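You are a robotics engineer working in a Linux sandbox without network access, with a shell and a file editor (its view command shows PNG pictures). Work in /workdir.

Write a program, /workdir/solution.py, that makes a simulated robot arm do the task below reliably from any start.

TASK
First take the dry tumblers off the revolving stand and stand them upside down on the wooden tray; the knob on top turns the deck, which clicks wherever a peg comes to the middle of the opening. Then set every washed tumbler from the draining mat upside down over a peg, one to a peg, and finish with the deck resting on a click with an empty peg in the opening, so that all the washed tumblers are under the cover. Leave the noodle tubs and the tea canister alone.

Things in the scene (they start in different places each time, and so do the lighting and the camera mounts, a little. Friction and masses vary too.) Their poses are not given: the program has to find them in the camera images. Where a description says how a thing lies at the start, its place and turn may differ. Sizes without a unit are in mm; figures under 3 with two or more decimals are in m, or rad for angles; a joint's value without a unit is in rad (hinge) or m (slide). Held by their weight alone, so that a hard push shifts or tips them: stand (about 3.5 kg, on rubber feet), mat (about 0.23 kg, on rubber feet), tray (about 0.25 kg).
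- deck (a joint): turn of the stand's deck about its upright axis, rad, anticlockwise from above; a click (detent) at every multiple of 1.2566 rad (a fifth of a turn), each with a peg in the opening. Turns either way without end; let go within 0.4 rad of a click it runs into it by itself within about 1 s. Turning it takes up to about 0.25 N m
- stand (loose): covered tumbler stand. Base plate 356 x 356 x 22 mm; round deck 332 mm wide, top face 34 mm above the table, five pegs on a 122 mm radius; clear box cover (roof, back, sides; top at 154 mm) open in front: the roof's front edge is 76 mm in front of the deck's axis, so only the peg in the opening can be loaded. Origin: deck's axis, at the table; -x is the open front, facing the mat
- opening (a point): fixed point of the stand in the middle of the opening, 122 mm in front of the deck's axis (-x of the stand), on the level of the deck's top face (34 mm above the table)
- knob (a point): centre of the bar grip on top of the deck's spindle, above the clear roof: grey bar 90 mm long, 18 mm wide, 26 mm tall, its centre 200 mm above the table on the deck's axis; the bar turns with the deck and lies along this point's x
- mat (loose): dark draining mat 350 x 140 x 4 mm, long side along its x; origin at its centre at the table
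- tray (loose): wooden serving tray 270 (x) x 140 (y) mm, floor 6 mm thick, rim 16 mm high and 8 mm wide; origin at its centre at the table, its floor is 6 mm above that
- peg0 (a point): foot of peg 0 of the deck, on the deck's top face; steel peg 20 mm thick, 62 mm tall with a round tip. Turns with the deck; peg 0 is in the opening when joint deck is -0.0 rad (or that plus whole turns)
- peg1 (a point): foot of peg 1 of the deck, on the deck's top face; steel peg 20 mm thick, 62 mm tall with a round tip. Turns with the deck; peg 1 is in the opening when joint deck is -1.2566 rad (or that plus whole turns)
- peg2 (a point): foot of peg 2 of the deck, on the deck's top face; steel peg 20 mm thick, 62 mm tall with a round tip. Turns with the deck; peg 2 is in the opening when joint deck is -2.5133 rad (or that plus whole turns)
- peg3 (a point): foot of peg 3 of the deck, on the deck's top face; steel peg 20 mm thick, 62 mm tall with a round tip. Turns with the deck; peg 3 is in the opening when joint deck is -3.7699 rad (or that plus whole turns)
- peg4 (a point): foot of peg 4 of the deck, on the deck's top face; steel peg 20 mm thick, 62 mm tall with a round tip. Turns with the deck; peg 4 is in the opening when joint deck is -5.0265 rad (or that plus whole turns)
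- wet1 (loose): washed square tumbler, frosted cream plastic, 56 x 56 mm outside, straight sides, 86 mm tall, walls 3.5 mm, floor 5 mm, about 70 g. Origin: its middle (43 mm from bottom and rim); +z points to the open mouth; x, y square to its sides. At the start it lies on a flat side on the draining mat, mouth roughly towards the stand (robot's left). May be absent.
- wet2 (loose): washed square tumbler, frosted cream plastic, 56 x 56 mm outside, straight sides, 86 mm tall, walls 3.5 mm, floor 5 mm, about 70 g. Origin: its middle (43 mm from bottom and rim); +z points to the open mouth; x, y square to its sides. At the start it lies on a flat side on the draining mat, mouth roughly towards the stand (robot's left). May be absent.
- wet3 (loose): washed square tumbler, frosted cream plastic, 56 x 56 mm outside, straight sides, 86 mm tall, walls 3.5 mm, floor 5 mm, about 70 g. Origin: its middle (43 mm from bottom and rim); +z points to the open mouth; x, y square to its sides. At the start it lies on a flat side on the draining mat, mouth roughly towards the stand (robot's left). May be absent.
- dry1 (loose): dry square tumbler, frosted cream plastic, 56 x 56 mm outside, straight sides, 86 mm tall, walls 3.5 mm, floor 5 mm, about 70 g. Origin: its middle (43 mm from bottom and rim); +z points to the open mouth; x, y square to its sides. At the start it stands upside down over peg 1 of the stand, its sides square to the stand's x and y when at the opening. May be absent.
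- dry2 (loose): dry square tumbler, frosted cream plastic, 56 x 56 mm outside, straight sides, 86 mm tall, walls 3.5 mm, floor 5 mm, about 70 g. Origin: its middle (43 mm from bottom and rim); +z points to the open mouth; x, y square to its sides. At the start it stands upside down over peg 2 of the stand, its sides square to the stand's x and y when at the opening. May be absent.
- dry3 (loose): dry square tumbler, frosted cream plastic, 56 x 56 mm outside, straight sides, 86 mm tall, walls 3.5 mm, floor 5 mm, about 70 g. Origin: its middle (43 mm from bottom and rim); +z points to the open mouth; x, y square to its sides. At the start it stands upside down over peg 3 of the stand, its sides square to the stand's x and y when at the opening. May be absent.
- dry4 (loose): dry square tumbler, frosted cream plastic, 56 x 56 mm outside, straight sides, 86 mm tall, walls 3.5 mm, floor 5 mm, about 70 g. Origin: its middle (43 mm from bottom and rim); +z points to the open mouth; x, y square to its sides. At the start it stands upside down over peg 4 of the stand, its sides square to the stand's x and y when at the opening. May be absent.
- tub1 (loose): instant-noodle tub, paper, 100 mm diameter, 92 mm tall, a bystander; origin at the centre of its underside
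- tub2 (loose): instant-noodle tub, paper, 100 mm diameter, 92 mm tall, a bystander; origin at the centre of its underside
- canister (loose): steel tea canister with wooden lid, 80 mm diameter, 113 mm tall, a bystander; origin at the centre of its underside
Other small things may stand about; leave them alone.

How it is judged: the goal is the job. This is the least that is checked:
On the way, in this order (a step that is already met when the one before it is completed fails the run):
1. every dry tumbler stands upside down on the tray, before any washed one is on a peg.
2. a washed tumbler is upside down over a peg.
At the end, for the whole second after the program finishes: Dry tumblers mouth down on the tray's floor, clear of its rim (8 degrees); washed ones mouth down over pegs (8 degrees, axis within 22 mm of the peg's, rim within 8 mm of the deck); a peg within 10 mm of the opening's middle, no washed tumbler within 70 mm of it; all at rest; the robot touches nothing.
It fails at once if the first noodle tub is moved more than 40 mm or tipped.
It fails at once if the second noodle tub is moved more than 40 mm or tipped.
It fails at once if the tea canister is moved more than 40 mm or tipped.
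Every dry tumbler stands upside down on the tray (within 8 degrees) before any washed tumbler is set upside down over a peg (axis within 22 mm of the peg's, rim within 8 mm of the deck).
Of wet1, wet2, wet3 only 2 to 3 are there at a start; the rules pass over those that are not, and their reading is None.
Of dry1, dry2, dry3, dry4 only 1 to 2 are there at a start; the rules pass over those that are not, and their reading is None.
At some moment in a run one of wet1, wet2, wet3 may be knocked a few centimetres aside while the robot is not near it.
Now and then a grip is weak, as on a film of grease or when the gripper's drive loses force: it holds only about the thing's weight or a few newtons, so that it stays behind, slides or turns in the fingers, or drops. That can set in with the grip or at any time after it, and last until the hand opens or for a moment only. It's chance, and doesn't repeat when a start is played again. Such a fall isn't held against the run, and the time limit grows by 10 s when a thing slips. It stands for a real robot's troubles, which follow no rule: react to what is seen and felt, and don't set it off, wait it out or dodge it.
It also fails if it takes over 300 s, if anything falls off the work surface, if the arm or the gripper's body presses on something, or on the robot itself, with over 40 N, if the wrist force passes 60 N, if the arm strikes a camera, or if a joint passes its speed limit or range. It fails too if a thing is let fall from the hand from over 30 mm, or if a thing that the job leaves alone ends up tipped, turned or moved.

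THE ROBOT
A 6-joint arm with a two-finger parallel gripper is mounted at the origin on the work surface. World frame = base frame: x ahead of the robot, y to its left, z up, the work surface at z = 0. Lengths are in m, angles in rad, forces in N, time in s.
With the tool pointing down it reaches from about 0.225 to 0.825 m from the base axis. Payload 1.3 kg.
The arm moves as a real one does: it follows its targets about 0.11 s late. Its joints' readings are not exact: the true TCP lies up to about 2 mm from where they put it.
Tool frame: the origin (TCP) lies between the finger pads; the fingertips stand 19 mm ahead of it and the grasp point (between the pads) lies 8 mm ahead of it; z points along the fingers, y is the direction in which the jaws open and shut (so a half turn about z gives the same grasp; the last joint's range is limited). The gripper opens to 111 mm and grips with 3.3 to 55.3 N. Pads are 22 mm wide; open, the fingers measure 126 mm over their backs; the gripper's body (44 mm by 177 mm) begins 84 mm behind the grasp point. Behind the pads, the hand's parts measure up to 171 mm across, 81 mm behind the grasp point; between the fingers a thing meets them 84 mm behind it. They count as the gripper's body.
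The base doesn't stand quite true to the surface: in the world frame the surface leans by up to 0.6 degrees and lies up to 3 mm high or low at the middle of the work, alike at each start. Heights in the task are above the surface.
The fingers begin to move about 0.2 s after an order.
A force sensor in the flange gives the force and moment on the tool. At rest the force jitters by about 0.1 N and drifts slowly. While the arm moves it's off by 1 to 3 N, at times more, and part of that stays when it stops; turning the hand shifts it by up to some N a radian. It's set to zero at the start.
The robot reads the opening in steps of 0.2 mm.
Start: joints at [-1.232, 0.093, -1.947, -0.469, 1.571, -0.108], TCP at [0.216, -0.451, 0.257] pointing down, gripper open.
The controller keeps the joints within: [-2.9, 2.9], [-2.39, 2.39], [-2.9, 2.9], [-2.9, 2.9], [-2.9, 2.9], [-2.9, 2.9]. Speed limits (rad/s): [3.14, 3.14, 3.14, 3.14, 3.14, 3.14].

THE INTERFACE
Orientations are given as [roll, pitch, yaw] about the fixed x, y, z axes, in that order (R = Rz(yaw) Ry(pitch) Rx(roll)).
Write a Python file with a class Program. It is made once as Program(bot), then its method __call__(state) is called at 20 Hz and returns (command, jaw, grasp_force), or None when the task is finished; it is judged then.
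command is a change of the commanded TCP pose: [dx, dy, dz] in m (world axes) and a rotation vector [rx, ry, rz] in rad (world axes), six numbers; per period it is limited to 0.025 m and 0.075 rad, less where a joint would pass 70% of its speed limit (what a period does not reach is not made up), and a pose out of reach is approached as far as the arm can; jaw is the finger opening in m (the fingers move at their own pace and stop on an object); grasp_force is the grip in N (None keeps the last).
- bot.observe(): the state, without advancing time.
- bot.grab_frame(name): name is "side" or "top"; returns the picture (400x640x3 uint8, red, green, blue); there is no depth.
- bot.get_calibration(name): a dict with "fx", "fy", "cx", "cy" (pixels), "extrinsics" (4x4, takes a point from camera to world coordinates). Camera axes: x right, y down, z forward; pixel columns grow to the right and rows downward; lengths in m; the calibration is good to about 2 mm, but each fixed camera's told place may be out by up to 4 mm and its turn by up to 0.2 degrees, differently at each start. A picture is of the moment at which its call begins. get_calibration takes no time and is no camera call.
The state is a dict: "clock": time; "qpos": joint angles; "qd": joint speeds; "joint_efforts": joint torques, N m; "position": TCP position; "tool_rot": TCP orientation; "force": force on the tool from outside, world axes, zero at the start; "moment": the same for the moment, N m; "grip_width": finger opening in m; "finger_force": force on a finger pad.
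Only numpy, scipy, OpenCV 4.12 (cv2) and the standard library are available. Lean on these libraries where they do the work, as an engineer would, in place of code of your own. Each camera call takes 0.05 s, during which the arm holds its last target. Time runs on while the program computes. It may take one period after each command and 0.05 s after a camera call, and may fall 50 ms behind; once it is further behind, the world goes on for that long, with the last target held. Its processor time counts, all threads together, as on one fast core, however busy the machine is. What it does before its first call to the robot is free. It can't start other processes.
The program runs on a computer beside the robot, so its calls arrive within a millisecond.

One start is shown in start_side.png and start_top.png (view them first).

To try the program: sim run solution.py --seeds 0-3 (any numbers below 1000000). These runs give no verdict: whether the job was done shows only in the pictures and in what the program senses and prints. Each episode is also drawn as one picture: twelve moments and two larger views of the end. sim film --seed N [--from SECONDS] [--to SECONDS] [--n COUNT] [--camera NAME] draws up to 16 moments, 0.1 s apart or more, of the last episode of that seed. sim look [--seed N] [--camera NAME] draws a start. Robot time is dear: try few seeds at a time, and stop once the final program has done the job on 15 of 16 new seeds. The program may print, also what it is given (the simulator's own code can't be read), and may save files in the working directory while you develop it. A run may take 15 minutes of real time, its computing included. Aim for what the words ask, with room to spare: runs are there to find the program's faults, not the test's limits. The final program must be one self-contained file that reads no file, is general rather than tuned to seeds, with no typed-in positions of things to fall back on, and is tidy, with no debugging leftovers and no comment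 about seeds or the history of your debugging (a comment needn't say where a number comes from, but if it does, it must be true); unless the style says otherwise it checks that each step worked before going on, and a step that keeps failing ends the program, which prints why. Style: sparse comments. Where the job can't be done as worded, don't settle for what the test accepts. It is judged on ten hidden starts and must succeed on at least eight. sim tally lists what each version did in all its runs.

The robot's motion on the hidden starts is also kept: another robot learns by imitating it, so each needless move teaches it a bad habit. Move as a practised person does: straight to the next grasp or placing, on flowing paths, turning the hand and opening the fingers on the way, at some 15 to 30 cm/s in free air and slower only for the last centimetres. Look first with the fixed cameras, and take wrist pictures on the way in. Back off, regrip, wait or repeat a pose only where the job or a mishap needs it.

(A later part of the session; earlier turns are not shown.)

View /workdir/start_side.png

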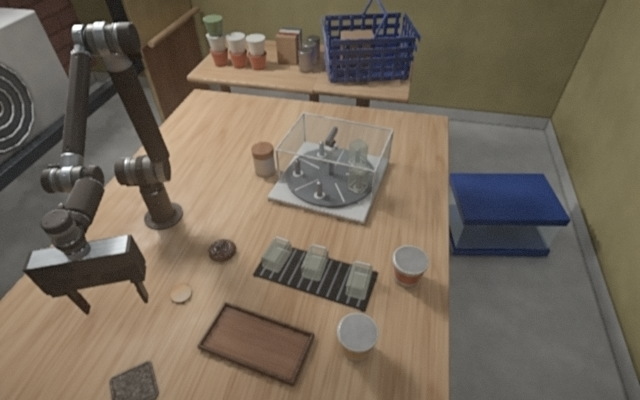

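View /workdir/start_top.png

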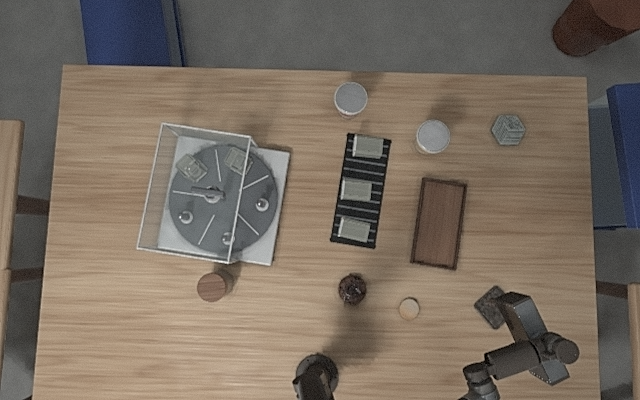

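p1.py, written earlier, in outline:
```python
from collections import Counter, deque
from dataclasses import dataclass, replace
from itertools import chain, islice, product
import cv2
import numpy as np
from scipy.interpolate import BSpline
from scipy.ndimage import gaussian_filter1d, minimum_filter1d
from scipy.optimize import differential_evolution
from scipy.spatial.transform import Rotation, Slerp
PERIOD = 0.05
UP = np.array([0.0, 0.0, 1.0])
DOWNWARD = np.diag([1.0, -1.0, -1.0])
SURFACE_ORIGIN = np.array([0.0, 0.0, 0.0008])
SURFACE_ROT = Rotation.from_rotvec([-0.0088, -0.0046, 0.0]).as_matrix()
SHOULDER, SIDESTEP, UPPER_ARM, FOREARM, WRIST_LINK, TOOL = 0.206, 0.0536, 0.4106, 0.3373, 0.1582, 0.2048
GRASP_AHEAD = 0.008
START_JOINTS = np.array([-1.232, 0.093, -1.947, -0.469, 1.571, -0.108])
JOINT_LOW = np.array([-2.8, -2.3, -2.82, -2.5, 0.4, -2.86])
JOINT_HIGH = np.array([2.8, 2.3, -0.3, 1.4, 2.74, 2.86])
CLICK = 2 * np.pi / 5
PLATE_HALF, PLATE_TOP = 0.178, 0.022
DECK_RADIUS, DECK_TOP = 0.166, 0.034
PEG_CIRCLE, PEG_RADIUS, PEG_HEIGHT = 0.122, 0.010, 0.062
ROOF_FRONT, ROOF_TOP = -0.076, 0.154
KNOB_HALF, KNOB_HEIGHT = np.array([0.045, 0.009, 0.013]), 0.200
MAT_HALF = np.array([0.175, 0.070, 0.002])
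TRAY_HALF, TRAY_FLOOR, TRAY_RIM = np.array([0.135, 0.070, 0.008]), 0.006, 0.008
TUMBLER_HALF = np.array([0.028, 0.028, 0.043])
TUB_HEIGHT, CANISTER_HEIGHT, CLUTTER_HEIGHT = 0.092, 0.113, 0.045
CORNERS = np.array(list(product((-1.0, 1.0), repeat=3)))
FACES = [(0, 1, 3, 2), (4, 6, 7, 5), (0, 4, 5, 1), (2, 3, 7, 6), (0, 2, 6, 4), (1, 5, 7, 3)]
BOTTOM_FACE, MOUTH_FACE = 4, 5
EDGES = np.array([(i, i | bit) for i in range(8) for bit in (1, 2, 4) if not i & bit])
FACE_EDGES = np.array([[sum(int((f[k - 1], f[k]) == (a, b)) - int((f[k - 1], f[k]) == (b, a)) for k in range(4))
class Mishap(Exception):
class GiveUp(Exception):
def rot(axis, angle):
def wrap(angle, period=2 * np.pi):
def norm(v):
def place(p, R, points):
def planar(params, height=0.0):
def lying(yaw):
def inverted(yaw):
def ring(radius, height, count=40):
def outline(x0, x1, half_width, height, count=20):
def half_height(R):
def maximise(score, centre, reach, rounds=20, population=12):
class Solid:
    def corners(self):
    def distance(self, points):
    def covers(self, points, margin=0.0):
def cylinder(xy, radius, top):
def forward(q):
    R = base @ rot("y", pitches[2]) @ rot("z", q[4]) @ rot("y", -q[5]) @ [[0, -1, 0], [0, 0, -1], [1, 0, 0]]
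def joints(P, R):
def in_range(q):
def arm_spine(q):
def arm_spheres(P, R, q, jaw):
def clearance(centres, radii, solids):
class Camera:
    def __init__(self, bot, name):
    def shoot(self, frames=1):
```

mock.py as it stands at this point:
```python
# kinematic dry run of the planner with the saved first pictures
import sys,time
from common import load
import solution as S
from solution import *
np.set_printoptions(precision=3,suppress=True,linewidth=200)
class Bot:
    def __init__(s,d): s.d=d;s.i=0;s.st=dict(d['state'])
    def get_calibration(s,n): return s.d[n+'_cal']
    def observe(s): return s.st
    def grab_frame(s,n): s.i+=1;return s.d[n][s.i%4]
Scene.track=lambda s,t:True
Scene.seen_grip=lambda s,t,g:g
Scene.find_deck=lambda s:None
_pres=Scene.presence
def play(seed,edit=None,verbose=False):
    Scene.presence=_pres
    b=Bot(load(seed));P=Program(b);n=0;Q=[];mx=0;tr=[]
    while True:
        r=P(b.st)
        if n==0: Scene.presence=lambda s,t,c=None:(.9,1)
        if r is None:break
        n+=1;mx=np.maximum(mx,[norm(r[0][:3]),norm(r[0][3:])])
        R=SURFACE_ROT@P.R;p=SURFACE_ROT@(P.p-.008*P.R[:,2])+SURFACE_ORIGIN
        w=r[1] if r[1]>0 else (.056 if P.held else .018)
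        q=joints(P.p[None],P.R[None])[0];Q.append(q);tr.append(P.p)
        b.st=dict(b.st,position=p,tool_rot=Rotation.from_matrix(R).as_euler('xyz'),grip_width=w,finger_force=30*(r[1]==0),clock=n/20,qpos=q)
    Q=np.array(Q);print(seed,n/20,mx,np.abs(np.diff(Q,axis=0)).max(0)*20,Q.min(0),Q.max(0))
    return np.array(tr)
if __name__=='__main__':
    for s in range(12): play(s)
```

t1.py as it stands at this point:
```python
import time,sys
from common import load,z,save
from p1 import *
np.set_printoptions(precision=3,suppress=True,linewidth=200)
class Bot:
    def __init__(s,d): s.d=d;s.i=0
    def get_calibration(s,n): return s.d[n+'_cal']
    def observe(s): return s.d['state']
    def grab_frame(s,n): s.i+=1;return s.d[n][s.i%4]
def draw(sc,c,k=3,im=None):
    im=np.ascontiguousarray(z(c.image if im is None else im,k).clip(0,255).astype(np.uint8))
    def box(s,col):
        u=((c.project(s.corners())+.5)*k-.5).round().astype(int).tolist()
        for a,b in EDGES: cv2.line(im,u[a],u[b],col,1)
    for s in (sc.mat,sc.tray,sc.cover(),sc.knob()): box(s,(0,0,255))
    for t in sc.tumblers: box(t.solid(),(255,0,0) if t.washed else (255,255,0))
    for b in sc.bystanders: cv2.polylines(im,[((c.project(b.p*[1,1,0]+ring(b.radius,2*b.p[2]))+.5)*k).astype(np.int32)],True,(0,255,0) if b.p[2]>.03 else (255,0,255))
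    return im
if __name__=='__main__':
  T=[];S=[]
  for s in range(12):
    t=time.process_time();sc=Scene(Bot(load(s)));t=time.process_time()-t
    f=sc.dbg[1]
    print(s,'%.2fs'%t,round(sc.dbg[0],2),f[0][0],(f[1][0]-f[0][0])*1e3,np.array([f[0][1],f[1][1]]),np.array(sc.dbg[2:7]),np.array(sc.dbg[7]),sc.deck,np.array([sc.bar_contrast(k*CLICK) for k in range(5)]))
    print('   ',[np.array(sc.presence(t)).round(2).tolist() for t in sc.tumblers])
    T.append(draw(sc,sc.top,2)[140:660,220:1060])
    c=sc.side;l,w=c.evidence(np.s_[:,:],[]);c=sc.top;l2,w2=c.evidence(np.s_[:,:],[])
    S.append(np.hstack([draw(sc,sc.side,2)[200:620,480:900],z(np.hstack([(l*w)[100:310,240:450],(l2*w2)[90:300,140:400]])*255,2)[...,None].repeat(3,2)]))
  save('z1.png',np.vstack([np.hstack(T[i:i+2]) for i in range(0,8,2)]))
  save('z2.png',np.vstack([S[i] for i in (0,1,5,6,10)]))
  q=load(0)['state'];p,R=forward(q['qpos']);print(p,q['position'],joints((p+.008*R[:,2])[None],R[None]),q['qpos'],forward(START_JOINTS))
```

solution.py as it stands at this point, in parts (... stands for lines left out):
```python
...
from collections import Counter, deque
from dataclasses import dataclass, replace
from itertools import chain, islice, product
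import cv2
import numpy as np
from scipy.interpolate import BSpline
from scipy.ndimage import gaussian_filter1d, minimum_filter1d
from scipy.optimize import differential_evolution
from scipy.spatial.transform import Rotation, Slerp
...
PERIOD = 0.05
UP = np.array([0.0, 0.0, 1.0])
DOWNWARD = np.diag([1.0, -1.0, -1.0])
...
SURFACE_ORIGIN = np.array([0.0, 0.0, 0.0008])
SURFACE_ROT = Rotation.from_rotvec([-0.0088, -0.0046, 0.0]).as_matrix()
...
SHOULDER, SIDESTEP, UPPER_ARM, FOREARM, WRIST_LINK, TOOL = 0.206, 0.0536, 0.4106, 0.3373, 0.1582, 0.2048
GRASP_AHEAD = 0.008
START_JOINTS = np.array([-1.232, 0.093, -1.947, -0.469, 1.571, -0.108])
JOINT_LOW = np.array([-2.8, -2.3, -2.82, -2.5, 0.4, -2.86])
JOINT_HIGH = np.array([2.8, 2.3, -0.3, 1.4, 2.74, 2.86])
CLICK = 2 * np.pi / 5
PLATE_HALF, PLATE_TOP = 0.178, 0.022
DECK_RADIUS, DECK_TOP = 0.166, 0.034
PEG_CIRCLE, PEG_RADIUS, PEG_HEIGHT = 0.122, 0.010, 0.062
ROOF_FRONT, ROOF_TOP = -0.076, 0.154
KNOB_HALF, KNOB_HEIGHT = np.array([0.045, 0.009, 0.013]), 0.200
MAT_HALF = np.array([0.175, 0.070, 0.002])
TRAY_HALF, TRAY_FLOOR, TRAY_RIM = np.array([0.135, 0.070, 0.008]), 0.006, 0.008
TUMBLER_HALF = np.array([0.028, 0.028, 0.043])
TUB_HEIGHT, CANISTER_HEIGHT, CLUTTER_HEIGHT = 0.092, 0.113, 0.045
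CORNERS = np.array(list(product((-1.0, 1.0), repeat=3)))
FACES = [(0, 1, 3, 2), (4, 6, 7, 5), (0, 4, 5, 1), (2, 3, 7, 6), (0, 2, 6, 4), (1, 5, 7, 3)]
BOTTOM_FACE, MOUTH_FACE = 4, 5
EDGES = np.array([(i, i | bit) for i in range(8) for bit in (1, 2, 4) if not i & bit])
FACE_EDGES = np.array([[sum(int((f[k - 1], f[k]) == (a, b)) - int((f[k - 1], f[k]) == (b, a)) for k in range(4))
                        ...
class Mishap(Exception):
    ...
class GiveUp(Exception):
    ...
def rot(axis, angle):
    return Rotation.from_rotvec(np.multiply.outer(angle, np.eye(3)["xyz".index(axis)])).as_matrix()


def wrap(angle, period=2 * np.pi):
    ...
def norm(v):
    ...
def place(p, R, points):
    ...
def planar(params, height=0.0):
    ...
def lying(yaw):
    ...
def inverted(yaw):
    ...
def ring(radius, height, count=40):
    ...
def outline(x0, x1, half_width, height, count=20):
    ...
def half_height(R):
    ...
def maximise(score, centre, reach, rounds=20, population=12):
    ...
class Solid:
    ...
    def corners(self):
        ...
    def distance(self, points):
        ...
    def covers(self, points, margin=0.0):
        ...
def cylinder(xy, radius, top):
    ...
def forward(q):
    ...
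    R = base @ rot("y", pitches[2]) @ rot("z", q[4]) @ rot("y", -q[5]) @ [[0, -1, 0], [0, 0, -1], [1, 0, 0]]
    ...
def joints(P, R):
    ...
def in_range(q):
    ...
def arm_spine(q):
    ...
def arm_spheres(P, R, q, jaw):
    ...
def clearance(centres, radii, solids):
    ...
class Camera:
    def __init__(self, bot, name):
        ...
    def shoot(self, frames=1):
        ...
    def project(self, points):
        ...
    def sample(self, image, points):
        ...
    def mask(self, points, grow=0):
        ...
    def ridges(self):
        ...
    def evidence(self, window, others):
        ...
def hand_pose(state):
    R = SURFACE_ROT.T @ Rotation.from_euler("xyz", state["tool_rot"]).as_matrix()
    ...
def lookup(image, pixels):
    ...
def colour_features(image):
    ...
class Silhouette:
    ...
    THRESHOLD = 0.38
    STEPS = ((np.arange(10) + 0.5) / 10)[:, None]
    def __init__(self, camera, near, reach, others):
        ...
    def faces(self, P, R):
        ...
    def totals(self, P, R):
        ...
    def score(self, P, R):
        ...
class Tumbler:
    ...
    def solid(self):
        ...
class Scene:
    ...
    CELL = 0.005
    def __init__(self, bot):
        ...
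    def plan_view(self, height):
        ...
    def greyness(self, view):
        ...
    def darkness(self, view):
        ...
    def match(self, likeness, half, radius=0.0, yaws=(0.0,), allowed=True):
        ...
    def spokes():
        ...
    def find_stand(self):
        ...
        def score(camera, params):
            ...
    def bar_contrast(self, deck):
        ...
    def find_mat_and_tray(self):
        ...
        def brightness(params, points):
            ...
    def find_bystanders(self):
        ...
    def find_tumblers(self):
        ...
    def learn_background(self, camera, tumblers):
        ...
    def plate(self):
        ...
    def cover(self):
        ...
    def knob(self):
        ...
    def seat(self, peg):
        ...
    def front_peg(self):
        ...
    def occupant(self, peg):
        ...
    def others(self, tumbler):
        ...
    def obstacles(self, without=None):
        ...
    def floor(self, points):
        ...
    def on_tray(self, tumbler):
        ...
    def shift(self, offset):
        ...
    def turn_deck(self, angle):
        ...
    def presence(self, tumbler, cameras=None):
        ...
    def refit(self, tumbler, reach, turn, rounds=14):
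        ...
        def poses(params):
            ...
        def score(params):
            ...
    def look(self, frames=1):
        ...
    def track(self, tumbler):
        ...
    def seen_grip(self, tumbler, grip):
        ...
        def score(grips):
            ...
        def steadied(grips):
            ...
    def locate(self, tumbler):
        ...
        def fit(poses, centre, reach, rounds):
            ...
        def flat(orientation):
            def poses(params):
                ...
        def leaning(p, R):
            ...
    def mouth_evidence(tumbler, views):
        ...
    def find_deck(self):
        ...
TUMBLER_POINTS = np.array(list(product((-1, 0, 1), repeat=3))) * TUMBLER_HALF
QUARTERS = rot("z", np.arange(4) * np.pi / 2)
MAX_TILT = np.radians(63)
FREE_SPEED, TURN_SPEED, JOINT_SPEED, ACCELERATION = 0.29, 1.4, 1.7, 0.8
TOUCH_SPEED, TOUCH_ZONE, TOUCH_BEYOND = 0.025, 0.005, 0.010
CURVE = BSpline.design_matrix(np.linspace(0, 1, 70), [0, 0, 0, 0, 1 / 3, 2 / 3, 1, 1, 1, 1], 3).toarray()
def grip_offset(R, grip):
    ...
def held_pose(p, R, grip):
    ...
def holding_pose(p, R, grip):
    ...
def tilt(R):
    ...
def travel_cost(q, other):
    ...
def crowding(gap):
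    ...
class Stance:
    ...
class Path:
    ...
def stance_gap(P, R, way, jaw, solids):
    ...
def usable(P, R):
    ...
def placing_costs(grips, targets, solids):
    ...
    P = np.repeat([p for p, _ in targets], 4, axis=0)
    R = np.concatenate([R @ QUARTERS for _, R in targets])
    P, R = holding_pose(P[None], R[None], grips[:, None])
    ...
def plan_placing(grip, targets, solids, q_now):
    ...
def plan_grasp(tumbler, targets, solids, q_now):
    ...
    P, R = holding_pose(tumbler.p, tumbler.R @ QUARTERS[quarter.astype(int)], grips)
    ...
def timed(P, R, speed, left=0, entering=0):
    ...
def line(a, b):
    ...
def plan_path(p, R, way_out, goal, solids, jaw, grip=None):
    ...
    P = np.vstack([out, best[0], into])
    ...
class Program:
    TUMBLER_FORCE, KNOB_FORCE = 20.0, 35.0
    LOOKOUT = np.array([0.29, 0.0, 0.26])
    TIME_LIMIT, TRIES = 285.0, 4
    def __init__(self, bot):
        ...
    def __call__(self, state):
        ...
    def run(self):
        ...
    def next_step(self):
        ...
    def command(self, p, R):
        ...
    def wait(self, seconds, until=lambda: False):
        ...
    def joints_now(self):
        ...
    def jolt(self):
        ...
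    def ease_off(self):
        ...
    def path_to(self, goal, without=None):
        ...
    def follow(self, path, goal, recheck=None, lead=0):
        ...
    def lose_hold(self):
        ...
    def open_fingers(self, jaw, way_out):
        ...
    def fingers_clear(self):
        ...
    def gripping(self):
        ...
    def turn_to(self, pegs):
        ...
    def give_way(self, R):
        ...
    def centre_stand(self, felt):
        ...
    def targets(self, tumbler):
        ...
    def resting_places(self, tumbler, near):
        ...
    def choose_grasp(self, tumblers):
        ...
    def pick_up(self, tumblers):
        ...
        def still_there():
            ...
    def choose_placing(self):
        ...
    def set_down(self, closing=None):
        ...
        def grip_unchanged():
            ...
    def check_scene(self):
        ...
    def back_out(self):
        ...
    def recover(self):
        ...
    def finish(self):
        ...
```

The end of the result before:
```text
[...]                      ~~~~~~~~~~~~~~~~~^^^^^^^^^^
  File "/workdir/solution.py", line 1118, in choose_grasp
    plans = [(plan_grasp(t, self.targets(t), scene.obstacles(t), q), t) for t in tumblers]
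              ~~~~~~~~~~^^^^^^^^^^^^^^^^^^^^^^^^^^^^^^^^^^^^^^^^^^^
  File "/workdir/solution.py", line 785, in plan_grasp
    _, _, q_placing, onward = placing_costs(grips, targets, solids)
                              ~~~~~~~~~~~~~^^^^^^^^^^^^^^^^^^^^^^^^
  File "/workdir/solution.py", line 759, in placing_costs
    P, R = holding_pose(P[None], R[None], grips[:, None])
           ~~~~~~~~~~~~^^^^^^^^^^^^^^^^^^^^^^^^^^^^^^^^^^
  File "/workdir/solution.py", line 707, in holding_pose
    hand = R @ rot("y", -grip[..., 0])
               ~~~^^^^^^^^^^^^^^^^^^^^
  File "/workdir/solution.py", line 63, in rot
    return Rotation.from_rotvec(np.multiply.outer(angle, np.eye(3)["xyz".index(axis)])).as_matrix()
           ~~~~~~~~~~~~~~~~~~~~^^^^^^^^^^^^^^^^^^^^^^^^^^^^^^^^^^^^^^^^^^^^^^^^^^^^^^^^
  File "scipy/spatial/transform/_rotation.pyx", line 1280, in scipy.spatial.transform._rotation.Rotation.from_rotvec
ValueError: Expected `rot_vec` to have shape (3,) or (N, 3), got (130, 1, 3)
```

```bash
cd /workdir; python3 - <<'E'
s=open('solution.py').read()
s=s.replace('''    return Rotation.from_rotvec(np.multiply.outer(angle, np.eye(3)["xyz".index(axis)])).as_matrix()''','''    vectors = np.outer(angle, np.eye(3)["xyz".index(axis)])
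    return Rotation.from_rotvec(vectors).as_matrix().reshape(*np.shape(angle), 3, 3)''')
open('solution.py','w').write(s)
E
rm p2.py p1.py; sed -i 's/from p1 import/from solution import/' t1.py; wc -l solution.py; python3 mock.py
```

```text
1250 solution.py
Done: dry tumblers on the tray, washed ones under the cover.
0 55.9 [0.014 0.07 ] [0.77  0.906 1.263 1.682 1.252 1.589] [-1.23  -0.242 -2.399 -2.003  1.57  -2.678] [ 0.409  0.848 -1.458 -0.033  2.452  1.134]
Done: dry tumblers on the tray, washed ones under the cover.
1 44.5 [0.015 0.07 ] [0.719 0.572 0.667 0.763 1.147 1.635] [-1.23  -0.179 -2.129 -1.075  1.57  -2.502] [ 0.33   0.893 -1.352 -0.267  2.472  2.528]
Done: dry tumblers on the tray, washed ones under the cover.
2 33.3 [0.015 0.07 ] [0.801 0.867 1.23  1.648 1.374 1.354] [-1.23  -0.24  -2.361 -1.77   1.57  -2.092] [ 0.408  0.718 -1.598 -0.335  2.352  1.115]
Done: dry tumblers on the tray, washed ones under the cover.
3 45.55 [0.015 0.07 ] [0.79  0.794 0.689 0.892 0.76  1.611] [-1.23  -0.281 -2.337 -1.462  1.57  -2.261] [ 0.433  0.894 -1.44  -0.181  2.487  1.612]
Done: dry tumblers on the tray, washed ones under the cover.
4 34.0 [0.014 0.07 ] [0.798 0.725 1.26  1.628 1.445 1.603] [-1.23  -0.159 -2.201 -1.518  1.57  -2.194] [ 0.291  0.907 -1.408 -0.307  2.356  1.205]
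Done: dry tumblers on the tray, washed ones under the cover.
5 45.45 [0.015 0.07 ] [0.718 0.712 0.752 0.831 0.844 1.625] [-1.23  -0.179 -2.325 -1.453  1.57  -2.258] [ 0.312  0.918 -1.3   -0.27   2.486  1.695]
Done: dry tumblers on the tray, washed ones under the cover.
6 44.65 [0.015 0.07 ] [0.763 0.78  1.069 1.227 1.136 1.473] [-1.23  -0.236 -2.292 -1.507  1.57  -2.217] [ 0.398  0.876 -1.422 -0.332  2.356  2.812]
Done: dry tumblers on the tray, washed ones under the cover.
7 55.1 [0.015 0.07 ] [0.825 0.885 1.242 1.666 1.117 1.589] [-1.23  -0.249 -2.33  -1.729  1.57  -2.096] [ 0.454  0.861 -1.398 -0.161  2.356  2.654]
Done: dry tumblers on the tray, washed ones under the cover.
8 33.0 [0.015 0.07 ] [0.776 0.691 0.872 1.071 1.435 1.67 ] [-1.23  -0.245 -2.22  -1.166  1.57  -1.832] [ 0.383  0.824 -1.545 -0.154  2.605  2.011]
Done: dry tumblers on the tray, washed ones under the cover.
9 49.0 [0.014 0.07 ] [0.757 0.631 0.915 0.987 1.334 1.47 ] [-1.23  -0.225 -2.163 -1.202  1.57  -2.355] [ 0.42   0.825 -1.494 -0.129  2.487  2.539]
Done: dry tumblers on the tray, washed ones under the cover.
10 33.35 [0.014 0.07 ] [0.722 0.849 1.153 1.408 1.175 1.373] [-1.23  -0.179 -2.192 -1.657  1.57  -1.543] [ 0.351  0.845 -1.363 -0.082  2.473  2.543]
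Done: dry tumblers on the tray, washed ones under the cover.
11 46.95 [0.014 0.07 ] [0.816 1.129 1.202 1.659 1.086 1.583] [-1.23  -0.302 -2.49  -2.191  1.57  -1.987] [ 0.488  0.883 -1.393 -0.186  2.446  1.168]
```

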